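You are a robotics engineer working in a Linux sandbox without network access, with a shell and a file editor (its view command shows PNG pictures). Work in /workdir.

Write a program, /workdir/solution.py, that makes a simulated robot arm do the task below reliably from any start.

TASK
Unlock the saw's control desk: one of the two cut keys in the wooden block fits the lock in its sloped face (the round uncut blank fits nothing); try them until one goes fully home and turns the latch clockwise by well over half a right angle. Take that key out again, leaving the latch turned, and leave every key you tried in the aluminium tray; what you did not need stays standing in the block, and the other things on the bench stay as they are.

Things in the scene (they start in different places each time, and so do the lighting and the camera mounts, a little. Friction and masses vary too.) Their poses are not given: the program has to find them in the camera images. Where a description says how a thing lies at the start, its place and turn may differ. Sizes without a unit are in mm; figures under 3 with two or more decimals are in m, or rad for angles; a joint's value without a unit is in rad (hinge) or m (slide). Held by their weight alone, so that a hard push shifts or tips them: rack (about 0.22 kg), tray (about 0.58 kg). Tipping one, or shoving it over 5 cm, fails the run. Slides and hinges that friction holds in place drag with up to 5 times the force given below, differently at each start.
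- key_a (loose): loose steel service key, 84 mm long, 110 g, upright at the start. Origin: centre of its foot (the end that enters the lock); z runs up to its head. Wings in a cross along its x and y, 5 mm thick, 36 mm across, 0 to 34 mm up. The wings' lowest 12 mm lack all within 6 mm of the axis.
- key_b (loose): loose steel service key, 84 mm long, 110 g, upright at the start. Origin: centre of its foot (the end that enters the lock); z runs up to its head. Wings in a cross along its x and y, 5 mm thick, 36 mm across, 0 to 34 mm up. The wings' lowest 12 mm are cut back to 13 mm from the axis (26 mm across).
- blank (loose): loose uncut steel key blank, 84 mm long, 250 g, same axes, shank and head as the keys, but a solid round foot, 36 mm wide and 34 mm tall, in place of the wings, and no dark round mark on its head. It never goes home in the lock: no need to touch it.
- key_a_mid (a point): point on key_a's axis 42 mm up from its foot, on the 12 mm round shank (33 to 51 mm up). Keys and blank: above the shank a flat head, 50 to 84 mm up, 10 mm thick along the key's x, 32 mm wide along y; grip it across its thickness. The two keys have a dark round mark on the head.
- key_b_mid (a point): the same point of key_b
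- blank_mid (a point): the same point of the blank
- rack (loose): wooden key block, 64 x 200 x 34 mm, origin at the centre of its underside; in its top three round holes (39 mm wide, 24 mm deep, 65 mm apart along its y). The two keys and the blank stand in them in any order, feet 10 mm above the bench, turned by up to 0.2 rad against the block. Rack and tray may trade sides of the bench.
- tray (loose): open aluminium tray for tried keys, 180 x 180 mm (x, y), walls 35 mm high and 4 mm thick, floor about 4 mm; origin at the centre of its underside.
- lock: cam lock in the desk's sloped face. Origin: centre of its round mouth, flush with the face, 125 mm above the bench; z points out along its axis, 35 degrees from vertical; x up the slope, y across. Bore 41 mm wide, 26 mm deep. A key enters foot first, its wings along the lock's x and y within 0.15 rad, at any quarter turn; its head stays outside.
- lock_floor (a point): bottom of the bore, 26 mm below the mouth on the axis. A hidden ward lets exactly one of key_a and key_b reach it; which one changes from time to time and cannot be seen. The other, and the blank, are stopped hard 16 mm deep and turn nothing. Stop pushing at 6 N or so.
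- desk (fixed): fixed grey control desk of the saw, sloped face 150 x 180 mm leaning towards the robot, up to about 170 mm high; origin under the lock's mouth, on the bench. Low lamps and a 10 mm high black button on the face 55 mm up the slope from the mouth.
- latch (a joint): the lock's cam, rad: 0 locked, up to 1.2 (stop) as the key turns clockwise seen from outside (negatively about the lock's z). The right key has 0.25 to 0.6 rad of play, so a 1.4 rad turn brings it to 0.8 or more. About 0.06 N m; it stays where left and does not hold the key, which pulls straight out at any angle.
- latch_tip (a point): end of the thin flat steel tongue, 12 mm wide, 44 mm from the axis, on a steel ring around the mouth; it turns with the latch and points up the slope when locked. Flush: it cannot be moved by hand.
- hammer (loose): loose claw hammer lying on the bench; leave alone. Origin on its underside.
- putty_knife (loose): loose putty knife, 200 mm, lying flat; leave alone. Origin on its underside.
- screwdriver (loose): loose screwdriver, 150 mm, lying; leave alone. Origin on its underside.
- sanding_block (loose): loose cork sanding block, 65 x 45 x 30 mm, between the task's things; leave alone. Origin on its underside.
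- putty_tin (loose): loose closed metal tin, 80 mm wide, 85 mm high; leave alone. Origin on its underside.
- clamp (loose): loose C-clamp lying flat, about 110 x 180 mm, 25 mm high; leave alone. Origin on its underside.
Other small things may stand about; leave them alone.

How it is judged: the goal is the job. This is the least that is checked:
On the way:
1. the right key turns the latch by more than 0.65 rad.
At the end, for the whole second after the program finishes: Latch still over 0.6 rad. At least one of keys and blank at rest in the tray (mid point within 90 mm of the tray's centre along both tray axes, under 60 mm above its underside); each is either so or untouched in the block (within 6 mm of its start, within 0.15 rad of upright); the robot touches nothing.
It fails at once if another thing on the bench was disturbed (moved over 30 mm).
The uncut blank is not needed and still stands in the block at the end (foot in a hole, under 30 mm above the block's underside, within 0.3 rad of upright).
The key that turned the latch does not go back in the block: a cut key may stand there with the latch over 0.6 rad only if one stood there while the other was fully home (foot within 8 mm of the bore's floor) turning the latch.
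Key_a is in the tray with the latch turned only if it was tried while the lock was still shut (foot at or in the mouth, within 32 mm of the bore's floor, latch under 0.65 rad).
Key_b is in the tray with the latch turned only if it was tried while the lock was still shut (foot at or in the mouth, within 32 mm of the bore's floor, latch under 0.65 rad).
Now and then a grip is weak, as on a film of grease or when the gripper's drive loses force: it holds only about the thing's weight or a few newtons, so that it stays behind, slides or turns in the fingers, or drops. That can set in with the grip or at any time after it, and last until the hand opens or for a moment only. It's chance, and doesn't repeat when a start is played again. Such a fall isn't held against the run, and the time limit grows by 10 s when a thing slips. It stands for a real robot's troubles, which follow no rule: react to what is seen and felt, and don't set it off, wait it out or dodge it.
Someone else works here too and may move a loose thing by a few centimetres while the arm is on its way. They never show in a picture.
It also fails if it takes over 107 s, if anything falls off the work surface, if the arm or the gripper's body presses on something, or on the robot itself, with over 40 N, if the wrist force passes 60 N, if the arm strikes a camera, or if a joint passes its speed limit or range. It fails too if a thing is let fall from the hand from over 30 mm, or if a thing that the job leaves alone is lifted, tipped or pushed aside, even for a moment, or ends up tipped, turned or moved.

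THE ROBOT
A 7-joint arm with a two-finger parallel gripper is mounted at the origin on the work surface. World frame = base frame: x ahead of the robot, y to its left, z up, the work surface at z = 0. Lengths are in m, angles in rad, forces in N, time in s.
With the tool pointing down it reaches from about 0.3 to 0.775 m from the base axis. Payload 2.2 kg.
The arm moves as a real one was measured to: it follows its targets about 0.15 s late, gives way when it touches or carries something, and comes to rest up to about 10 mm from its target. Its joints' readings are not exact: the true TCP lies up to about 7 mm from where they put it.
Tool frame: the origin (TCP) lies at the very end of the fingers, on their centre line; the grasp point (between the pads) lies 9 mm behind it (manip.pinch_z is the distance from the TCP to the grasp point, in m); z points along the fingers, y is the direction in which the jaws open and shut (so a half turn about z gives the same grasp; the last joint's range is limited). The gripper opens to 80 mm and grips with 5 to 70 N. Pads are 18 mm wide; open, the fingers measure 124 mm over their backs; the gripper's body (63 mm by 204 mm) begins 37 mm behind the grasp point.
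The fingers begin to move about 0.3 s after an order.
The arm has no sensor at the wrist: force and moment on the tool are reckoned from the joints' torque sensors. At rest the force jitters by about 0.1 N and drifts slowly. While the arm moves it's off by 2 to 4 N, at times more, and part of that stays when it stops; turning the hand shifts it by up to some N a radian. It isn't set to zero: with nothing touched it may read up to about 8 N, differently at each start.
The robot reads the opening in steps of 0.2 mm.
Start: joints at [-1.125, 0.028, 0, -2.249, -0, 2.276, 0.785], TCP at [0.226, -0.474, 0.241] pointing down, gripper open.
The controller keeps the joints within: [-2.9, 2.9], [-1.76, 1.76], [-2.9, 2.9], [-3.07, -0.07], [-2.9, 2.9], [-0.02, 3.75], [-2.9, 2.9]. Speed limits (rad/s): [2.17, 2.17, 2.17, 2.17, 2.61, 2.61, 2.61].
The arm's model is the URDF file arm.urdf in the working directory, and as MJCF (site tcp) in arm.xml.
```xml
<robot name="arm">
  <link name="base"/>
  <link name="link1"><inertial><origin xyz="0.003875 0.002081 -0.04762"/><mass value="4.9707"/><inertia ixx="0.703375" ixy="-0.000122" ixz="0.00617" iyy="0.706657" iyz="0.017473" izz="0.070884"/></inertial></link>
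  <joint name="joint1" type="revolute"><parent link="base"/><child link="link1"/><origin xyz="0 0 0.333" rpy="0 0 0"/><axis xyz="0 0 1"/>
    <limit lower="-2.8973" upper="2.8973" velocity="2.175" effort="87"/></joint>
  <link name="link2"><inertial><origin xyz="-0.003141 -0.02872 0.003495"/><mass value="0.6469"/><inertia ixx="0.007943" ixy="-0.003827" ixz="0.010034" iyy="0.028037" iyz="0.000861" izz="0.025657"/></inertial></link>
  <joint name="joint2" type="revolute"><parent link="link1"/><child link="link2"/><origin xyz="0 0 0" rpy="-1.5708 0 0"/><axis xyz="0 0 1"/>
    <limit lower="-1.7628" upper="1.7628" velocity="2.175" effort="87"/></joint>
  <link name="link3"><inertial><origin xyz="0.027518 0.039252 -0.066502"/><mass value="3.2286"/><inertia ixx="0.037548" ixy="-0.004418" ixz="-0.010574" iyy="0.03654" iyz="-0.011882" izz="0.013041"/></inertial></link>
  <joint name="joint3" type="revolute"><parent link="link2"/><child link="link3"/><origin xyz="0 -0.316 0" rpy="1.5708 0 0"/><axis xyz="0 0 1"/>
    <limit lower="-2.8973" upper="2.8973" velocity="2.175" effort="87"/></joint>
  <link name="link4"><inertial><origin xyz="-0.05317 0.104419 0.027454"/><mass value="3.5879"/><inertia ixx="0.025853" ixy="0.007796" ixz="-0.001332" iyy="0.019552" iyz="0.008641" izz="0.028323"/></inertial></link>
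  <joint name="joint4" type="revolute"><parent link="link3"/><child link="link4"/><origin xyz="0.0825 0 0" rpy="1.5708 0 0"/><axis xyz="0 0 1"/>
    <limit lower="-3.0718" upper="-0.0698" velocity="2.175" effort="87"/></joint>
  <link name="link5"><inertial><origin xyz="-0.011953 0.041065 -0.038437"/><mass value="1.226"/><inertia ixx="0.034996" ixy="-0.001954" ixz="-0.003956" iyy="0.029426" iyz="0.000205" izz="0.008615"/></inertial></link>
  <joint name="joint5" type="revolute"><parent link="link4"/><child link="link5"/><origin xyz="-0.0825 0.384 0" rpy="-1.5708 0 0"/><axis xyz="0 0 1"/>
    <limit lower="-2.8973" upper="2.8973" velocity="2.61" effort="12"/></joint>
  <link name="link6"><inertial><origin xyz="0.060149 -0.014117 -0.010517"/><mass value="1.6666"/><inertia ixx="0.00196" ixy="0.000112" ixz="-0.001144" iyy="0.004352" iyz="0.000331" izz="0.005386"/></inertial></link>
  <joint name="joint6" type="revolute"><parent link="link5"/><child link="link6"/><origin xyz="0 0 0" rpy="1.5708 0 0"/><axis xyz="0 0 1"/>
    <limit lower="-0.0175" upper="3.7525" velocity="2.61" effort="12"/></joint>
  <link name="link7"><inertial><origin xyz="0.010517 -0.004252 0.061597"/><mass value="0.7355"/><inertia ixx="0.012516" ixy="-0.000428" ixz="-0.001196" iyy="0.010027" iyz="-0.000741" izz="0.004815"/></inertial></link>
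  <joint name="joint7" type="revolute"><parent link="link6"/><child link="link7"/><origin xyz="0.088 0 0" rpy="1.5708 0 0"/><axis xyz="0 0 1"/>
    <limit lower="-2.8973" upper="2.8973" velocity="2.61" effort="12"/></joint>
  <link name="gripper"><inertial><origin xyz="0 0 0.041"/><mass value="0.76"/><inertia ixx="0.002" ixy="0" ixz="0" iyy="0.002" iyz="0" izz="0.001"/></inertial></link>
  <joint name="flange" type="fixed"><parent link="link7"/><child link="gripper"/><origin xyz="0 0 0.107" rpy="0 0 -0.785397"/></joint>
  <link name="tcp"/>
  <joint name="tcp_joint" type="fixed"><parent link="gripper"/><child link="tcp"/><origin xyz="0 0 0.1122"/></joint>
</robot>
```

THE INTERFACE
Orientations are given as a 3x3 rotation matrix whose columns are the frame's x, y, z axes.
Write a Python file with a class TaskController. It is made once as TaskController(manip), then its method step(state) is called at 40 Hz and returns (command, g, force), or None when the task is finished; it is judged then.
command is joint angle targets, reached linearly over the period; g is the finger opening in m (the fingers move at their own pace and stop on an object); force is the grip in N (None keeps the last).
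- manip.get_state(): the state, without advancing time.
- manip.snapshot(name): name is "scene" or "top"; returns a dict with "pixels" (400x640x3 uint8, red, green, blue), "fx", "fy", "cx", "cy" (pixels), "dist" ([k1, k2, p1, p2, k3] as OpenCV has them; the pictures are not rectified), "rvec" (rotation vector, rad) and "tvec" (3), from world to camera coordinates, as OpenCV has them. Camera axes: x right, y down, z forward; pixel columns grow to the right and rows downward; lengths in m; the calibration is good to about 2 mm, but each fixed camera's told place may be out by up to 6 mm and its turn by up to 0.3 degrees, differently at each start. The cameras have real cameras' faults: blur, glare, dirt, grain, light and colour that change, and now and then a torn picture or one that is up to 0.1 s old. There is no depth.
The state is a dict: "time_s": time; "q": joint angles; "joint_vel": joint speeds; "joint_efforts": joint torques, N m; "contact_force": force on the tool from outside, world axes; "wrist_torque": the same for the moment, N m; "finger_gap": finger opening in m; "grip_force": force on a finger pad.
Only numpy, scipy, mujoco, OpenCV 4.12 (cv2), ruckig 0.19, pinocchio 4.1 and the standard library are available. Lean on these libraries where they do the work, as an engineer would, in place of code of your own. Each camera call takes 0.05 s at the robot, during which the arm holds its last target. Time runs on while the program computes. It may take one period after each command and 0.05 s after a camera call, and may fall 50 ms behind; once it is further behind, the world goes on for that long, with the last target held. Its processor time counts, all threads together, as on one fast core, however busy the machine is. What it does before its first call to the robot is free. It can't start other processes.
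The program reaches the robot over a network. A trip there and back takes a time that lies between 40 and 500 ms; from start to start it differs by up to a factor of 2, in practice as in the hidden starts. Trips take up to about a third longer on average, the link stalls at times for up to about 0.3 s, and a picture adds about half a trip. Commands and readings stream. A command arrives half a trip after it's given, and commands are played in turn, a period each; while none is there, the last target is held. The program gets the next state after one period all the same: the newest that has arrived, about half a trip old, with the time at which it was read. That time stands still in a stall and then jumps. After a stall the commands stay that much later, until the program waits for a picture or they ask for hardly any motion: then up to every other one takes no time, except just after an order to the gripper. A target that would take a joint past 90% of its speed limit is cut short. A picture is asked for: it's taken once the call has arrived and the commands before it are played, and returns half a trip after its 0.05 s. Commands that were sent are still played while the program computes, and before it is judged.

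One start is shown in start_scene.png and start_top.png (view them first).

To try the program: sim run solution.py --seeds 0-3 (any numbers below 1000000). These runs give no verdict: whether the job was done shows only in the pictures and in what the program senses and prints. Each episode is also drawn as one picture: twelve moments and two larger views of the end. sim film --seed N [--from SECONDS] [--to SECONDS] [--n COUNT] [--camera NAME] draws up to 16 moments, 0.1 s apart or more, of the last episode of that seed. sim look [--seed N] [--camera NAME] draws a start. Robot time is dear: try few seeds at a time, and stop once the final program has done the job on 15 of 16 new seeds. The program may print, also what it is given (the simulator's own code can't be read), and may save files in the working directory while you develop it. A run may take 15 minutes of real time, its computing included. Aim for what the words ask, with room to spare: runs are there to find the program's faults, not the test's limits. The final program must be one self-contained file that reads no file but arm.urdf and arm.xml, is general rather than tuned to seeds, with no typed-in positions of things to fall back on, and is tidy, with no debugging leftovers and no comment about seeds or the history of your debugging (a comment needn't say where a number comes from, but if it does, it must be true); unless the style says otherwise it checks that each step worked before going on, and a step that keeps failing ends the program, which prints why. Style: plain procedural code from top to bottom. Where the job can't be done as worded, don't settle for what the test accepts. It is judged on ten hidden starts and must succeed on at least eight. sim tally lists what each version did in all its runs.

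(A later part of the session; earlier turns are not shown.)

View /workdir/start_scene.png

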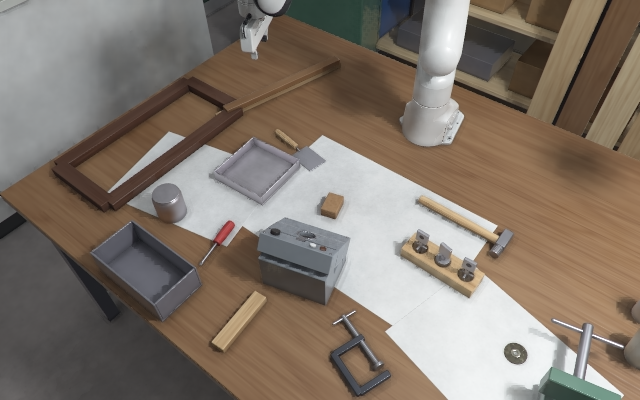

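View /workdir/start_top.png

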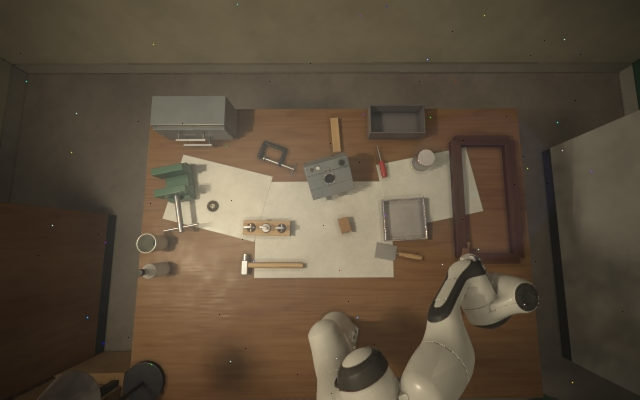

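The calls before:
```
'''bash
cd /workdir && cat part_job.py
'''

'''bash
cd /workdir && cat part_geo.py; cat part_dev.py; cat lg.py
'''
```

```text


# ---------------------------------------------------------------- the job
# Poses of things are kept as the scene camera sees them; bot.shift takes the arm's poses there.

BENCH_CENTRE, BENCH_REACH = (0.55, 0.0), (0.25, 0.45)
TRAY_SPOTS = (pose(-0.038, -0.038, 0.004), pose(0.038, 0.038, 0.004))
SHOW = 0.06             # height of the key's foot over the lock's mouth when it is looked at
HOME = 0.0205           # a foot deeper than this has passed the ward
LATCH_OPEN = 0.72
KEY_SEEN = 0.09         # least edge support for a key


def survey(bot):
    """Find the desk, the block and the tray. Returns the holes of the two cut keys."""
    for _ in range(3):
        scene, top = look(bot, "scene", 3), look(bot, "top", 2)
        desk, desk_score = fit_on_bench(scene, DESK, search_bench([scene, top], DESK, BENCH_CENTRE, BENCH_REACH))
        rack, rack_score = fit_on_bench(scene, RACK, search_bench([scene, top], RACK, BENCH_CENTRE, BENCH_REACH))
        tray, tray_score = fit_on_bench(top, TRAY, search_bench([top, scene], TRAY, BENCH_CENTRE, BENCH_REACH))
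        likeness = blank_likeness(scene, rack) + blank_likeness(top, fit_on_bench(top, RACK, rack, 0.018)[0])
        order = np.argsort(likeness)
        if min(desk_score, rack_score) > 0.25 and tray_score > 0.18 and likeness[order[2]] > likeness[order[1]] + 0.25:
            break
    else:
        raise Failure("cannot make out the desk, the tray and the block with its blank")
    bot.top_shift = pose(*(desk - fit_on_bench(top, DESK, desk, 0.018)[0])[:2, 3])
    bot.lock, bot.rack, bot.tray = desk @ DESK_TO_LOCK, rack, bot.top_shift @ tray
    bot.tray_outline = outline(scene, bot.tray, 0.11, 0.025)
    bot.first_views = scene, top
    return [HOLES[i] for i in order[:2]]


def refind(view, thing, T, blockers=()):
    """Find a thing again that someone may have moved by a few centimetres."""
    stayed = fit_on_bench(view, thing, T, 0.006, blockers)
    moved = fit_on_bench(view, thing, search_bench([view], thing, T[:2, 3], (0.07, 0.07)), 0.006, blockers)
    return moved if moved[1] > 1.1 * stayed[1] else stayed


def seen_hand(bot):
    return hand_shape(bot.state["finger_gap"]), bot.shift @ tool(bot)


def look_at_hand(bot, reach):
    """Stand still, take a picture, and correct bot.shift by where the hand shows in it."""
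    for _ in range(3):
        yield from come_to_rest(bot)
        view = look(bot)
        hand, T = seen_hand(bot)
        key = [(KEYS[0], T @ inv(GRIP))] if bot.holding else []
        shift, score = fit_shift(view, hand, lambda x, y: pose(x, y) @ T, reach, key)
        if score > 0.15:
            bot.shift = pose(*shift) @ bot.shift
            return view
    print("The hand cannot be made out; keeping its last correction.")
    return view


def differs(held, expected):
    change = twist_between(expected, held)
    return norm(change[:3]) > 0.009 or norm(change[3:]) > 0.14


def look_at_held_key(bot):
    """Update bot.held, the key's pose in the hand. Returns the picture, and whether the grip has held firm.

    A surprise counts only if it shows clearly, and in a second picture too."""
    firm = False
    for _ in range(2):
        view = yield from look_at_hand(bot, 0.012)
        held, score = find_held_key(view, bot.shift @ tool(bot), bot.state["finger_gap"])
        firm = score > KEY_SEEN and not differs(held, bot.held)
        if firm:
            break
    if firm or score > 0.16:
        bot.held = held
    return view, firm and bot.state["grip_force"] > GRIP_FORCE / 2


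def hover(bot, T, height):
    """Go above T with the jaws askew to the camera's line of sight, so that the hand does not hide its pads."""
    sight = np.arctan2(*(bot.first_views[0].eye - T[:3, 3])[1::-1])
    goal = inv(bot.shift) @ pose(*T[:2, 3], T[2, 3] + height, rz=sight - 0.95) @ GRIP
    far = norm((goal - aim(bot))[:2, 3]) > 0.1
    yield from travel(bot, joints_for(goal, 0.0, -0.5), 0.28 if far else 0.0)


def reach_around(bot, key):
    """Bring the open fingers from above to either side of the head of a standing key."""
    goal = same_side(bot, inv(bot.shift) @ key @ GRIP)
    yield from move(bot, goal @ pose(z=-0.045), 0.7)
    if not (yield from move(bot, goal, 0.9, 10.0)):
        return False
    yield from settle(bot)
    return True


def lift(bot):
    start = aim(bot)
    yield from move(bot, start @ pose(z=-0.035), 0.7)
    yield from move(bot, start @ pose(z=-0.125), 0.7)


def take_from_block(bot, hole):
    """Lift a key out of the block. Raises KeyLost if it slips away and is not back in its hole."""
    slipped = False
    for _ in range(4):
        yield from hover(bot, bot.rack @ pose(0, hole, KEY_FOOT_Z), 0.09)
        view = yield from look_at_hand(bot, 0.024)
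        rack, score = refind(view, RACK, bot.rack, [seen_hand(bot)])
        if score < 0.2:
            continue
        bot.rack, key = rack, rack @ pose(0, hole, KEY_FOOT_Z)
        if slipped and find_standing_key(view, key, 0.002, [(BARE_RACK, rack), seen_hand(bot)])[1] < 0.07:
            raise KeyLost
        if (yield from reach_around(bot, key)):
            rack, new_score = fit_on_bench(look(bot, shots=1), RACK, rack, 0.012, [seen_hand(bot)])
            if new_score > 0.5 * score and norm((rack - bot.rack)[:2, 3]) < 0.004 and (yield from grip(bot)):
                try:
                    yield from lift(bot)
                    return
                except KeyLost:
                    print("The key slipped from the fingers over the block.")
                    slipped = True
                    yield from work_fingers(bot, OPEN)
                    continue
        yield from move(bot, aim(bot) @ pose(z=-0.06), 0.6)
    raise Failure("cannot take the key from the block")


def take_standing(bot, key):
    """Lift a key that stands free, the open hand being above it. Raises KeyLost if it is not there."""
    if not ((yield from reach_around(bot, key)) and (yield from grip(bot))):
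        raise KeyLost
    yield from lift(bot)


def insert(bot, lock, held):
    """Push the key into the lock, feeling for the way where it is stopped.

    Returns where its foot ends up, and whether that is against the ward."""
    yield from move(bot, lock @ pose(z=0.011) @ inv(held), 0.7)
    yield from wait(bot, 0.35)
    bot.rest = np.array(bot.state["contact_force"])
    spot = np.zeros(2)
    foot = yield from push(bot, lock, held, spot, -0.032)
    for _ in range(4):
        depth = -foot[2]
        if depth > HOME:
            break
        pitch, radius = (0.003, 0.011) if depth < 0.008 else (0.007, 0.0065)
        spot, sank, ranged = yield from feel_around(bot, lock, held, spot, pitch, radius)
        if not sank:
            yield from move(bot, lock @ pose(*spot, foot[2] - 0.003) @ inv(held), 0.3)
        foot = yield from push(bot, lock, held, spot, -0.032)
        # With its wings inside the bore the key has little room; resting on the rim it has much.
        if ranged < 0.0045 and 0.013 < depth < 0.019 and -foot[2] < depth + 0.002:
            return foot, True
    return foot, False


def withdraw(bot, clear, show):
    """Pull the key straight out of the lock, by clear, and go on to show. If it stays behind, grip it again."""
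    seat = aim(bot)
    for _ in range(3):
        try:
            yield from move(bot, clear @ seat, 1.0)
            yield from move(bot, show, 0.7)
            return
        except KeyLost:
            print("The key stayed behind in the lock.")
            yield from work_fingers(bot, OPEN)
            yield from move(bot, clear @ clear @ seat, 0.7)
            if not ((yield from move(bot, seat, 2.5, 8.0)) and (yield from grip(bot))):
                raise
    raise Failure("cannot pull the key out of the lock")


def look_at_latch(bot, before, scene):
    now = scene, look(bot, "top", 1)
    bot.latch = read_latch(zip(before, now, (bot.lock, inv(bot.top_shift) @ bot.lock)))
    if bot.latch > LATCH_OPEN:
        bot.verdict = "opened"


def try_key(bot):
    """Try the held key, and set bot.verdict if the result is clear. Returns False if the key slipped in the hand."""
    # Straight ahead the wrist would be near a singularity, so the elbow swings out.
    elbow = 1.2 if yaw_of(bot.lock) < np.arctan2(bot.lock[1, 3], bot.lock[0, 3]) else -1.2
    square = bot.lock @ pose(rz=np.pi / 2)      # jaws across the slope: the camera sees the key between them
    at_mouth = joints_for(inv(bot.shift) @ square @ GRIP, elbow, -0.8, 0.4)
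    show = solve_ik(kinematics(at_mouth)[0] @ pose(z=-SHOW), at_mouth, 10)
    yield from travel(bot, show, 0.28 if np.abs(show - bot.q).max() > 0.3 else 0.0)
    view, firm = yield from look_at_held_key(bot)
    held = bot.held
    if not firm or differs(held, inv(GRIP)):
        return False
    bot.locked_views = bot.locked_views or (view, look(bot, "top", 1))

    lock = inv(bot.shift) @ square
    if (aim(bot) @ held)[:3, 0] @ lock[:3, 0] < 0:
        lock = lock @ pose(rz=np.pi)
    keyway = lock @ pose(rz=-bot.latch)
    foot, on_ward = yield from insert(bot, keyway, held)
    turned = 0.0
    if on_ward:
        bot.verdict = "wrong"
    elif -foot[2] > HOME:
        turned, foot = yield from turn_key(bot, keyway, held, foot, 1.6 - bot.latch)
        yield from move(bot, keyway @ pose(*foot, rz=0.1 - turned) @ inv(held), 0.3)
    turned += bot.latch
    yield from withdraw(bot, pose(*lock[:3, 2] * (0.008 - foot[2])), lock @ pose(z=SHOW) @ inv(held))

    view, firm = yield from look_at_held_key(bot)
    if not firm:
        bot.verdict = None
    if not on_ward:
        look_at_latch(bot, bot.locked_views, view)
    print(f"The key went {-1000 * foot[2]:.0f} mm deep and turned {turned:.2f} rad; the latch shows {bot.latch:.2f} rad.")
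    unmoved = firm and abs(bot.held[2, 3] - held[2, 3]) < 0.003
    if bot.latch == 0 and unmoved and -foot[2] > 0.0225 and turned > 1.35:
        print("The tongue cannot be made out, but the key was home and turned without slipping.")
        bot.verdict = "opened"
    return firm


def lower_and_release(bot, place, held, margin):
    """Lower what is held, a frame at its lowest point, onto place until it bears; let go and draw back.

    The last margin of the way is done by feel."""
    yield from move(bot, place @ pose(z=margin + 0.03) @ inv(held), 0.7)
    yield from move(bot, place @ pose(z=margin) @ inv(held), 0.9)
    yield from wait(bot, 0.35)
    bot.rest = np.array(bot.state["contact_force"])
    foot = yield from push(bot, place, held, np.zeros(2), -0.035)
    yield from move(bot, place @ pose(*foot) @ inv(held), 0.1)
    yield from work_fingers(bot, OPEN)
    bot.let_go = bool(bot.verdict)
    yield from move(bot, pose(z=0.1) @ aim(bot), 0.8)


def see_standing(bot, place, reach):
    """Where a key that was stood on place in the tray is seen to stand. Raises KeyLost if it does not."""
    yield from wait(bot, 0.3)
    key, score = find_standing_key(look(bot), place, reach, [(TRAY_WALLS, bot.tray), seen_hand(bot)])
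    if score < KEY_SEEN:
        raise KeyLost
    return key


def set_down(bot, spot):
    """Stand the held key on its spot in the tray, and return where it is then seen to stand."""
    yield from hover(bot, bot.tray @ spot, 0.11)
    view, firm = yield from look_at_held_key(bot)
    tray, score = refind(view, bot.tray_outline, bot.tray, [seen_hand(bot)])
    if score < 0.12:
        raise Failure("cannot find the tray again")
    bot.tray = tray
    place = pose(*(tray @ spot)[:3, 3], rz=yaw_of(aim(bot) @ bot.held))
    margin = 0.008 if firm and not differs(bot.held, inv(GRIP)) else 0.025
    yield from lower_and_release(bot, inv(bot.shift) @ place, bot.held, margin)
    return (yield from see_standing(bot, place, 0.014))


def is_in_tray(bot, point):
    return np.abs(apply(inv(bot.tray), point[None])[0, :2]).max() < 0.086


def find_lost_key(bot, spot):
    """Take the arm out of the pictures and compare them with the first ones.

    Returns the key's pose, or None if it has been tried and is in the tray."""
    yield from move(bot, aim(bot) @ pose(z=-0.05), 0.6)
    bot.gap = OPEN
    yield from travel(bot, bot.start_q, 0.32)
    yield from wait(bot, 0.3)
    scene, top = look(bot), look(bot, "top")
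    bot.rack, bot.tray = refind(scene, RACK, bot.rack)[0], refind(scene, bot.tray_outline, bot.tray)[0]
    if bot.locked_views and not bot.verdict:
        look_at_latch(bot, bot.first_views, scene)
    cameras = list(zip(bot.first_views, (scene, top), (np.eye(4), bot.top_shift)))
    blockers = [(DESK_BULK, bot.lock), (BARE_RACK, bot.rack), (TRAY_WALLS, bot.tray)]
    places = [place for place in changed_places(cameras, 5)
              if (np.abs(apply(inv(bot.rack), np.r_[place, 0][None])[0, :2]) > (0.04, 0.11)).any()]
    places.insert(1, (bot.tray @ spot)[:2, 3])
    found = []
    for place in places:
        floor = pose(*place, 0.004 if is_in_tray(bot, np.r_[place, 0]) else 0.0)
        key, score = match_loose_key(cameras, floor, blockers)
        if all(norm((key - bot.tray @ other)[:2, 3]) > 0.02 or key[2, 2] < 0.9 for other in bot.stowed):
            found.append((key, score))
            if score > 0.14:
                break
    key, score = max(found, key=lambda result: result[1], default=(None, 0))
    if key is not None and bot.verdict and is_in_tray(bot, (key @ pose(z=0.042))[:3, 3]) and score > KEY_SEEN / 2:
        return None
    if bot.let_go and score < 0.14:
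        print("The key was let go on the tray's floor and is not seen anywhere else.")
        return None
    if score < KEY_SEEN:
        raise Failure("cannot find the key that slipped away")
    return key


def plan_lying_grasp(bot, key, spot):
    """Choose a grasp of a fallen key, and a turn for it on its spot in the tray, that the hand has room for.

    A key that is still to be tried must be stood up: the hand leans over its head to grip it,
    and over the other way to let go. Returns the grasp, the key's bearing in the hand and its place."""
    obstacles = [(DESK_BULK, bot.lock), (BARE_RACK, bot.rack), (TRAY_WALLS, bot.tray)]
    obstacles += [(KEYS[0], bot.rack @ pose(0, hole, KEY_FOOT_Z)) for hole in HOLES if hole not in bot.emptied]
    obstacles += [(KEYS[0], bot.tray @ other) for other in bot.stowed]
    obstacles = [(thing, inv(bot.shift) @ T) for thing, T in obstacles]
    floor = 0.004 if is_in_tray(bot, key[:3, 3]) else 0.0
    heading = np.arctan2(key[1, 2], key[0, 2])
    target = (inv(bot.shift) @ bot.tray @ spot @ pose(*(-0.4 * spot[:2, 3] * bool(bot.verdict))))[:3, 3]
    ends, leans = ((0.064, 0.02), (0.0, 0.35, -0.35)) if bot.verdict else ((0.064,), (0.7, 0.5, 0.3))
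    for skew, lean, end, flip in itertools.product((0, 0.35, -0.35), leans, ends, (0, np.pi)):
        under = pose(*(inv(bot.shift) @ key @ pose(z=end))[:2, 3], floor, rz=heading + skew)
        grasp = under @ pose(z=0.0135, ry=lean) @ pose(rx=np.pi) @ pose(z=PINCH, rz=flip)
        bearing = pose(x=0.042 - end) if bot.verdict else pose(z=0.0135, ry=np.pi / 2 + 0.1) @ pose(z=-end)
        held = inv(grasp) @ under @ bearing
        lifted = passage(bot.q, [pose(z=0.08) @ grasp, grasp, pose(z=0.24) @ grasp], obstacles)
        for turn in sorted(np.arange(-5, 6) * 0.5, key=abs) if lifted is not None else ():
            place = pose(*target, rz=heading + turn)
            if passage(lifted, [place @ pose(z=0.15) @ inv(held), place @ inv(held)], obstacles) is not None:
                return grasp, held, place
    raise Failure("the fallen key lies where the hand cannot get at it")


def move_lying_key(bot, key, spot):
    """Carry a fallen key to its spot in the tray, and return the place where it was let go."""
    grasp, held, place = plan_lying_grasp(bot, key, spot)
    bot.gap = 0.05
    yield from move(bot, pose(z=0.08) @ grasp, 1.2)
    yield from move(bot, pose(z=0.02) @ grasp, 0.8)
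    yield from move(bot, grasp, 1.0, 10.0)
    yield from come_to_rest(bot)
    if not (yield from grip(bot, 0.04)):
        raise KeyLost
    yield from move(bot, pose(z=0.24) @ grasp, 1.1)
    yield from move(bot, place @ pose(z=0.15) @ inv(held), 2.4)
    yield from lower_and_release(bot, place, held, 0.014)
    return bot.shift @ place


def recover(bot, spot):
    """Find a key that slipped away. It ends in the hand, or in the tray if nothing is left to try with it."""
    key = yield from find_lost_key(bot, spot)
    if key is None:
        return
    yield from hover(bot, pose(*key[:2, 3]), 0.14)
    yield from look_at_hand(bot, 0.016)
    if key[2, 2] < 0.9:
        place = yield from move_lying_key(bot, key, spot)
        if bot.verdict:
            return (yield from recover(bot, spot))
        yield from hover(bot, place, 0.11)
        view = yield from look_at_hand(bot, 0.012)
        key, score = max((find_standing_key(view, place @ pose(rz=a), 0.014, [(TRAY_WALLS, bot.tray), seen_hand(bot)])
                          for a in np.arange(5) * np.pi / 5), key=lambda result: result[1])
        if score < KEY_SEEN:
            raise KeyLost
    yield from take_standing(bot, key)


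def try_and_stow(bot, hole, spot):
    """Take one key from the block, try it until the result is clear, and leave it in the tray."""
    bot.verdict, bot.let_go = None, False
    bot.emptied.append(hole)
    for attempt in range(5):
        try:
            if attempt == 0:
                yield from take_from_block(bot, hole)
            elif not bot.holding:
                yield from recover(bot, spot)
                if not bot.holding:
                    return
            if not bot.verdict and (yield from try_key(bot)) and not bot.verdict:
                print("The key did not go in or turn as it should; trying it again.")
                continue
            key = yield from set_down(bot, spot)
            if bot.verdict:
                return
            print("The key slipped in the fingers; gripping it afresh.")
            yield from take_standing(bot, key)
        except KeyLost:
            print("The key is not where it should be; looking for it.")
    raise Failure("the key could not be tried and stowed")


def job(bot):
    holes = survey(bot)
    for hole, spot in zip(holes, TRAY_SPOTS):
        yield from try_and_stow(bot, hole, spot)
        bot.stowed.append(spot)
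        print(f"Key {len(bot.stowed)} is in the tray: {bot.verdict}.")
        if bot.verdict == "opened":
            return
    raise Failure("neither key opened the lock")


class TaskController:
    def __init__(self, manip):
        state = manip.get_state()
        self.bot = SimpleNamespace(manip=manip, state=state, q=np.array(state["q"]), drag=np.zeros(7),
                                   trim=np.zeros(7), gap=OPEN, holding=False, shift=np.eye(4),
                                   latch=0.0, locked_views=None, start_q=np.array(state["q"]), stowed=[], emptied=[])
        self.steps = job(self.bot)

    def step(self, state):
        self.bot.state = state
        try:
            return next(self.steps), self.bot.gap, GRIP_FORCE
        except StopIteration:
            return None
        except Failure as failure:
            print("Stopped:", failure)
            return None
```

```text
"""Unlock the saw's control desk: try the cut keys in the lock and leave them in the tray."""
import itertools
import os
from types import SimpleNamespace

import cv2
import mujoco
import numpy as np
from scipy.spatial.transform import Rotation

cv2.setNumThreads(1)
inv = np.linalg.inv
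norm = np.linalg.norm


# ---------------------------------------------------------------- poses (4x4, may be stacked)

def pose(x=0.0, y=0.0, z=0.0, rx=0.0, ry=0.0, rz=0.0):
    x, y, z, rx, ry, rz = np.broadcast_arrays(x, y, z, rx, ry, rz)
    T = np.zeros(x.shape + (4, 4))
    T[..., :3, :3] = Rotation.from_euler("xyz", np.stack([rx, ry, rz], -1)).as_matrix()
    T[..., :, 3] = np.stack([x, y, z, np.ones(x.shape)], -1)
    return T


def apply(T, points):
    return points @ np.swapaxes(T[..., :3, :3], -1, -2) + T[..., None, :3, 3]


def yaw_of(T):
    return np.arctan2(-T[0, 1], T[1, 1])


# ---------------------------------------------------------------- shapes of the things
# A shape has edges (rows of two close points along an edge) and boxes that hide what lies behind.

def segment(a, b, step):
    a, b = np.array(a, float), np.array(b, float)
    count = max(2, int(norm(b - a) / step))
    points = a + np.outer((np.arange(count) + 0.5) / count, b - a)
    return np.stack([points, points + 1e-3 * (b - a) / norm(b - a)], 1)


def circle(x, y, z, radius, count):
    angle = np.arange(count)[:, None] * 2 * np.pi / count + [0, 0.02]
    return np.stack([x + radius * np.cos(angle), y + radius * np.sin(angle), z + 0 * angle], -1)


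def box(xs, ys, zs):
    return np.sort([xs, ys, zs]).T


def shape(boxes, step, edges=(), screens=()):
    """The edges of the boxes and further edges; screens hide things but show no edges."""
    edges = list(edges)
    for b in boxes:
        corners = np.array(list(itertools.product(*b.T)))
        edges += [segment(p, q, step) for p, q in itertools.combinations(corners, 2) if (p != q).sum() == 1]
    return SimpleNamespace(edges=np.vstack(edges), boxes=np.array([*boxes, *screens]))


def key_shape(foot_spans):
    thick = (-0.0025, 0.0025)
    spans = [((-0.018, 0.018), (0.012, 0.034))] + [(span, (0, 0.012)) for span in foot_spans]
    wings = [box(s, thick, z) for s, z in spans] + [box(thick, s, z) for s, z in spans]
    shank = box((-0.005, 0.005), (-0.005, 0.005), (0.034, 0.05))
    head = box((-0.005, 0.005), (-0.016, 0.016), (0.05, 0.084))
    key = shape(wings + [shank, head], 0.002)
    seam = np.isclose(key.edges[:, :, 2], 0.012).all(1)
    key.edges = key.edges[~seam]
    return key


def hand_shape(gap):
    blocks, edges, screens = [], [], [box((-0.017, 0.017), (-0.094, 0.094), (-0.11, -0.046))]
    for s in (-1, 1):
        def y(*depths):
            return [s * (gap / 2 + d) for d in depths]

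        blocks += [box((-0.0088, 0.0088), y(0, 0.009), (-0.018, 0)),
                   box((-0.0088, 0.0088), y(0.009, 0.0145), (-0.018, 0))]
        screens += [box((-0.009, 0.009), y(0.011, 0.016), (-0.026, -0.018)),
                    box((-0.009, 0.009), y(0.016, 0.021), (-0.035, -0.026)),
                    box((-0.01, 0.01), y(0.012, 0.025), (-0.046, -0.035))]
        for x in (-1, 1):
            for low, high in (y(0.0145, 0.025), y(0.009, 0.0185)):
                edges.append(segment((x * 0.0092, low, -0.019), (x * 0.0105, high, -0.035), 0.002))
        edges += [segment((s * 0.017, -0.09, -0.046), (s * 0.017, 0.09, -0.046), 0.004),
                  segment((-0.015, s * 0.094, -0.046), (0.015, s * 0.094, -0.046), 0.003)]
    return shape(blocks, 0.002, edges, screens)


HOLES = (-0.065, 0.0, 0.065)
KEY_FOOT_Z = 0.010
RACK = shape([box((-0.032, 0.032), (-0.1, 0.1), (0, 0.034))], 0.006,
             [circle(0, y, 0.034, 0.0195, 20) for y in HOLES],
             [box((-0.012, 0.012), (y - 0.018, y + 0.018), (0.036, 0.094)) for y in HOLES])
TRAY = shape([box((-0.09, 0.09), (-0.09, 0.09), (0, 0.035))], 0.006)
BARE_RACK = SimpleNamespace(boxes=RACK.boxes[:1])
TRAY_WALLS = SimpleNamespace(boxes=[box(*sides[::order], (0, 0.035)) for order in (1, -1)
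                                    for sides in ([(-0.09, 0.09), (0.086, 0.09)], [(-0.09, 0.09), (-0.09, -0.086)])])
DESK_TO_LOCK = pose(z=0.125, ry=-np.radians(35))
FACE = shape([], 0, [segment((x, -0.09, 0), (x, 0.09, 0), 0.005) for x in (-0.075, 0.075)]
             + [segment((-0.075, y, 0), (0.075, y, 0), 0.005) for y in (-0.09, 0.09)]
             + [circle(0, 0, 0, 0.0205, 24), circle(0.055, 0.035, 0.003, 0.008, 16),
                circle(0.055, 0.06, 0.003, 0.008, 12)])
DESK = SimpleNamespace(edges=apply(DESK_TO_LOCK, FACE.edges), boxes=[])
DESK_BULK = SimpleNamespace(boxes=[box((-0.075, 0.075), (-0.09, 0.09), (-0.13, 0))])     # in the lock's frame
KEYS = (key_shape([(0.006, 0.018), (-0.018, -0.006)]), key_shape([(-0.013, 0.013)]))

# How a key can rest on a level floor: upright, on two wings, or on one wing with its head flat.
RESTS = [np.eye(4)] + [pose(z=0.015, ry=np.pi / 2 + pitch) @ pose(z=-0.042, rz=roll)
                       for pitch, roll in ((0, np.pi / 4), (0, -np.pi / 4), (0.25, 0))]
PINCH = 0.009                                   # from the pads' middle to the TCP
GRIP = pose(z=0.058, rx=np.pi, rz=np.pi / 2)    # the tool in the key's frame, pads across the head


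# ---------------------------------------------------------------- seeing

def edge_field(image):
    """Per pixel, the direction of the colour edge (as a doubled angle) times its local prominence."""
    smooth = np.sqrt(cv2.GaussianBlur(image, (0, 0), 0.6) + 10)
    gx, gy = cv2.Scharr(smooth, -1, 1, 0, scale=1 / 32), cv2.Scharr(smooth, -1, 0, 1, scale=1 / 32)
    mean = np.full((1, 3), 1 / 3)
    a, b = cv2.transform(gx * gx - gy * gy, mean), cv2.transform(2 * gx * gy, mean)
    size = np.sqrt(cv2.magnitude(a, b)) + 1e-4
    usual = cv2.blur(size, (31, 31)) + 0.02
    gain = 1 / (size * (size + 2 * usual))
    return cv2.merge([a * gain, b * gain])


def make_view(shots):
    shot = shots[0]
    image = np.median([s["pixels"] for s in shots], 0) if len(shots) > 1 else shot["pixels"]
    image = image.astype(np.float32)
    R = cv2.Rodrigues(np.asarray(shot["rvec"], float))[0]
    return SimpleNamespace(image=image, field=edge_field(image), R=R, t=np.asarray(shot["tvec"]),
                           eye=-R.T @ shot["tvec"], dist=np.asarray(shot["dist"]),
                           focal=np.array([shot["fx"], shot["fy"]]), centre=np.array([shot["cx"], shot["cy"]]))


def project(view, points):
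    p = (points.reshape(-1, 3) @ view.R.T + view.t)
    x, y = p[:, 0] / p[:, 2], p[:, 1] / p[:, 2]
    if view.dist.any():
        k1, k2, p1, p2, k3 = view.dist
        r2 = x * x + y * y
        radial = 1 + r2 * (k1 + r2 * (k2 + r2 * k3))
        x, y = (x * radial + 2 * p1 * x * y + p2 * (r2 + 2 * x * x),
                y * radial + 2 * p2 * x * y + p1 * (r2 + 2 * y * y))
    pixels = np.stack([x * view.focal[0] + view.centre[0], y * view.focal[1] + view.centre[1]], -1)
    return pixels.reshape(points.shape[:-1] + (2,)).astype(np.float32)


def sample(view, layer, points):
    """Values of an image layer at a 2-D array of world points."""
    return cv2.remap(layer, project(view, points), None, cv2.INTER_CUBIC)


def unhidden(view, points, blockers):
    """Which world points the camera sees past the (shape, pose) blockers."""
    seen = np.ones(len(points), bool)
    for thing, T in blockers:
        local = apply(inv(T), points)
        ray = apply(inv(T), view.eye[None]) - local + 1e-9
        for low, high in thing.boxes:
            a, b = (low + 2e-4 - local) / ray, (high - 2e-4 - local) / ray
            seen &= np.maximum(np.minimum(a, b).max(1), 0) > np.maximum(a, b).min(1)
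    return seen


def visible_edges(view, thing, T, blockers=()):
    return thing.edges[unhidden(view, apply(T, thing.edges[:, 0]), [(thing, T), *blockers])]


def edge_support(view, edges, poses):
    """For each of the stacked poses and each edge point: how clearly the picture has that edge."""
    here = project(view, apply(poses, edges[:, 0]))
    along = project(view, apply(poses, edges[:, 1])) - here
    tx, ty = along[..., 0], along[..., 1]
    f = cv2.remap(view.field, here, None, cv2.INTER_CUBIC)
    return (f[..., 0] * (ty * ty - tx * tx) - 2 * f[..., 1] * tx * ty) / (tx * tx + ty * ty + 1e-9)


def fit(view, thing, place, spans, steps, blockers=(), start=None):
    """Coarse-to-fine grid search for the parameters of place(*parameters) that best match the picture."""
    best = np.zeros(len(spans)) if start is None else np.array(start, float)
    spans, steps = np.array(spans, float), np.array(steps, float)
    for _ in range(4):
        edges = visible_edges(view, thing, place(*best), blockers)
        if len(edges) < 10:
            return best, 0.0
        axes = [np.arange(-round(s / d), round(s / d) + 1) * d for s, d in zip(spans, steps)]
        grid = best + np.array(list(itertools.product(*axes)))
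        scores = edge_support(view, edges, place(*grid.T)).mean(1)
        best, spans, steps = grid[scores.argmax()], steps, steps / 2
    return best, scores.max()


def fit_on_bench(view, thing, T, reach=0.012, blockers=()):
    found, score = fit(view, thing, lambda x, y, a: T @ pose(x, y, rz=a),
                       (reach, reach, 0.06), (0.003, 0.003, 0.03), blockers)
    return T @ pose(found[0], found[1], rz=found[2]), score


def search_bench(views, thing, centre, reach):
    """Rough pose of a thing that stands within reach (x, y) of centre, by template matching in plan view."""
    cell, half = 0.004, 38
    xs, ys = (c + cell * np.arange(-int(r / cell) - half, int(r / cell) + half + 1) for c, r in zip(centre, reach))
    height = thing.edges[:, 0, 2].mean()
    plane = np.stack(np.meshgrid(xs, ys, height, indexing="ij"), -1)[:, :, 0]
    fields = [edge_field(sample(view, view.image, plane)) for view in views]
    best_score, best = -np.inf, None
    for yaw in np.arange(-0.78, 0.79, 0.06):
        T = pose(*centre, rz=yaw)
        total = 0
        for view, field in zip(views, fields):
            edges = apply(T, visible_edges(view, thing, T))
            flat = view.eye + (edges - view.eye) * (view.eye[2] - height) / (view.eye[2] - edges[..., 2:])
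            tx, ty = (flat[:, 1, :2] - flat[:, 0, :2]).T
            cells = np.clip(np.round((flat[:, 0, :2] - centre) / cell).astype(int) + half, 0, 2 * half)
            template = np.zeros((2 * half + 1, 2 * half + 1, 2), np.float32)
            np.add.at(template, tuple(cells.T), np.c_[tx * tx - ty * ty, -2 * tx * ty] / (tx * tx + ty * ty)[:, None])
            match = cv2.matchTemplate(field, cv2.GaussianBlur(template, (0, 0), 0.6), cv2.TM_CCORR) / len(edges)
            # The cameras disagree by some millimetres, so all but the first may match a little aside.
            total = total + (match if view is views[0] else cv2.dilate(match, np.ones((7, 7))))
        i, j = np.unravel_index(total.argmax(), total.shape)
        if total[i, j] > best_score:
            best_score, best = total[i, j], pose(xs[i + half], ys[j + half], rz=yaw)
    return best


def outline(view, T, half, height):
    """A flat shape made of the clearest edges now seen around T, to recognise the thing by later."""
    ticks = np.arange(-half, half, 0.002)
    plane = np.stack(np.meshgrid(ticks, ticks, height, indexing="ij"), -1)[:, :, 0]
    field = edge_field(sample(view, view.image, apply(T, plane))).reshape(-1, 2)
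    clearest = np.argsort(-norm(field, axis=1))[:1200:3]
    angle = np.arctan2(field[clearest, 1], field[clearest, 0]) / 2
    points = plane.reshape(-1, 3)[clearest]
    along = np.c_[np.cos(angle), -np.sin(angle), 0 * angle]
    return SimpleNamespace(edges=np.stack([points, points + 1e-3 * along], 1), boxes=[])


def blank_likeness(view, rack):
    """Per hole: how bright and grey it is where a cut key has gaps between its wings."""
    gaps = np.array([[r * np.cos(a + d), r * np.sin(a + d), 0.0345] for r in (0.011, 0.014)
                     for a in np.pi / 4 + np.arange(4) * np.pi / 2 for d in (-0.25, 0, 0.25)])
    wood = np.array([[x, y, 0.024] for x in (-0.026, 0.026) for y in np.linspace(-0.03, 0.03, 7)])
    likeness = []
    for y in HOLES:
        key = rack @ pose(0, y, KEY_FOOT_Z)
        blue = []
        for points in (apply(key, gaps), apply(key, wood)):
            points = points[unhidden(view, points, [(KEYS[0], key)])]
            blue.append(np.median(sample(view, view.image, points[None])[0, :, 2]) + 3)
        likeness.append(np.log(blue[0] / blue[1]))
    return np.array(likeness)


def fit_shift(view, thing, place, reach, blockers=()):
    """The two shifts of place(a, b) at the centroid of the best match, which is steadier than its peak."""
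    edges = visible_edges(view, thing, place(0, 0), blockers)
    ticks = np.arange(-reach, reach + 1e-6, 0.001)
    grid = np.array(list(itertools.product(ticks, ticks)))
    scores = edge_support(view, edges, place(*grid.T)).mean(1)
    weights = np.maximum(scores - 0.8 * scores.max(), 1e-9) * (norm(grid - grid[scores.argmax()], axis=1) < 0.0055)
    return weights @ grid / weights.sum(), scores.max()


def find_held_key(view, tool, gap):
    """The key's pose in the hand. Between flat pads it can only slide and swing in their plane."""
    def in_hand(side, out, swing=0.0):
        return pose(side, 0, out - PINCH, ry=swing) @ pose(z=PINCH) @ inv(GRIP)

    hand = [(hand_shape(gap), tool)]
    straight = [fit_shift(view, key, lambda *p: tool @ in_hand(*p), 0.012, hand) for key in KEYS]
    kind = np.argmax([score for _, score in straight])
    slide, score = straight[kind]
    swung, swung_score = fit(view, KEYS[kind], lambda *p: tool @ in_hand(*p), (0.012, 0.024, 0.8),
                             (0.003, 0.003, 0.08), hand)
    if swung_score > max(1.2 * score, 0.16) and (abs(swung[2]) > 0.14 or abs(swung[1]) > 0.01):
        return in_hand(*swung), swung_score
    return in_hand(*slide), score


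def find_standing_key(view, T, reach, blockers=()):
    found, score = fit(view, KEYS[1], lambda x, y, a: T @ pose(x, y, rz=a), (reach, reach, 0.3),
                       (0.002, 0.002, 0.15), blockers)
    return T @ pose(found[0], found[1], rz=found[2]), score


def changed_places(cameras, count):
    """The places on the bench that look most unlike before; cameras are (view before, view now, shift)."""
    plane = np.stack(np.meshgrid(np.arange(0.25, 0.85, 0.004), np.arange(-0.55, 0.55, 0.004), 0.015, indexing="ij"), -1)[:, :, 0]
    change = 0
    for before, now, shift in cameras:
        ratio = sample(now, np.log((now.image + 15) / (before.image + 15)), apply(inv(shift), plane))
        local = norm(cv2.GaussianBlur(ratio, (0, 0), 1) - cv2.GaussianBlur(ratio, (0, 0), 15), axis=2)
        change = change + cv2.GaussianBlur(np.minimum(local, 0.6), (0, 0), 4)
    for _ in range(count):
        near = norm(plane - plane[np.unravel_index(change.argmax(), change.shape)], axis=2) < 0.08
        weights = np.maximum(change[near] - 0.5 * change.max(), 1e-9)
        change[near] = 0
        yield weights @ plane[near][:, :2] / weights.sum()


def match_loose_key(cameras, floor, blockers):
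    """The pose and score of the key that best explains the new edges around floor, a level frame."""
    def best_of(key, rest, yaws, offsets, stride):
        results = []
        for yaw in yaws:
            poses = floor @ pose(*offsets.T, rz=yaw) @ rest
            support, lengthwise = [], []
            for before, now, shift in cameras:
                seen = inv(shift) @ poses
                edges = visible_edges(now, key, seen[len(seen) // 2], [(b, inv(shift) @ T) for b, T in blockers])[::stride]
                if len(edges):
                    support.append(edge_support(now, edges, seen) - 0.7 * np.maximum(edge_support(before, edges, seen), 0))
                    lengthwise.append(edges[:, 0, 2] != edges[:, 1, 2])
            scores = np.zeros(len(poses))
            if support:
                # Edges along and across the key must both be there; a mere straight line has only one kind.
                support, lengthwise = np.hstack(support), np.hstack(lengthwise)
                along, across = (np.maximum(support @ k / max(k.sum(), 60 / stride), 0) for k in (lengthwise, ~lengthwise))
                scores = np.sqrt(along * across)
            results.append((scores.max(), yaw, offsets[scores.argmax()]))
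        return max(results, key=lambda result: result[0])

    grid = np.array(list(itertools.product(range(-4, 5), repeat=2)))
    found = []
    for rest in RESTS:
        for end in (0, np.pi) if rest[2, 2] < 0.9 else (0,):
            _, yaw, offset = best_of(KEYS[0], rest, end + np.arange(0, np.pi, 0.26), 0.004 * grid, 3)
            for key in KEYS:
                score, best_yaw, best = best_of(key, rest, yaw + np.linspace(-0.1, 0.1, 3), offset + 0.001 * grid, 1)
                found.append((floor @ pose(*best, rz=best_yaw) @ rest, score))
    return max(found, key=lambda result: result[1])


def read_latch(pairs):
    """The latch's angle from (locked view, present view, lock pose) per camera; 0 if the tongue seems unmoved."""
    angles = np.arange(0.3, 1.23, 0.025)
    strips = [apply(pose(rz=-angles), np.array([[r, y + dy, 0] for r in np.linspace(0.03, 0.042, 7)
                                                for dy in (-0.002, 0, 0.002)])) for y in (0, -0.011, 0.011)]
    change = 0
    for locked, present, lock in pairs:
        contrast = []
        for view in (locked, present):
            tongue, left, right = (np.log(np.maximum(sample(view, view.image, apply(lock, s)), 0) + 10).mean(1)
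                                   for s in strips)
            contrast.append(tongue - (left + right) / 2)
        change = change + norm(contrast[1] - contrast[0], axis=1)
    return angles[change.argmax()] if change.max() > 0.22 else 0.0


import pickle
np.set_printoptions(linewidth=200, suppress=True, precision=3)
_TC = TaskController
class _M:
    def __init__(s, m): s.m = m; s.pics = []
    def get_state(s): return s.m.get_state()
    def snapshot(s, n):
        x = s.m.snapshot(n); f = __import__('sys')._getframe(1); names = []
        while f and len(names) < 3: names.append(f.f_code.co_name); f = f.f_back
        s.pics.append((n, [k for k in names if k not in ('look', '<listcomp>')][0], x, s.m.get_state())); return x
class TaskController(_TC):
    def __init__(s, m): s.M = _M(m); s.log = []; super().__init__(s.M)
    def step(s, st):
        try: r = super().step(st)
        except Exception:
            import traceback; print(traceback.format_exc()); r = None
        if r is not None: s.log.append((dict(st), s.bot.q.copy(), r[0], r[1]))
        if r is None or (st['time_s'] > 104 and not hasattr(s, 'saved')):
            s.saved = 1
            k = 'r%d' % (abs(s.M.pics[0][2]['tvec'][0]) * 1e8); print('ID', k)
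            pickle.dump(dict(log=s.log, pics=s.M.pics[:60], bot={a: b for a, b in vars(s.bot).items() if isinstance(b, np.ndarray)}), open('/workdir/data/%s.pkl' % k, 'wb'))
        return r
from t7 import *
i,a,b,k=sys.argv[1],float(sys.argv[2]),float(sys.argv[3]),int(sys.argv[4])
d=pickle.load(open(f'data/run{i}.pkl','rb')); L=inv(d['bot']['shift'])@d['bot']['lock'] if len(sys.argv)<6 else np.eye(4)
for st,q,c,g in [l for l in d['log'] if a<=l[0]['time_s']<=b][::k]:
    f=lambda q:((inv(L)@kinematics(q)[0]@inv(GRIP))[:3,3]*1e3).round(1)
    print('%.2f'%st['time_s'],'ref',f(q),'cmd',f(c),'is',f(st['q']),'F',(st['contact_force']@L[:3,:3]).round(1),'M',(st['wrist_torque']@L[:3,:3]).round(2),round(st['finger_gap']*1e3,1),round(st['grip_force']))
```

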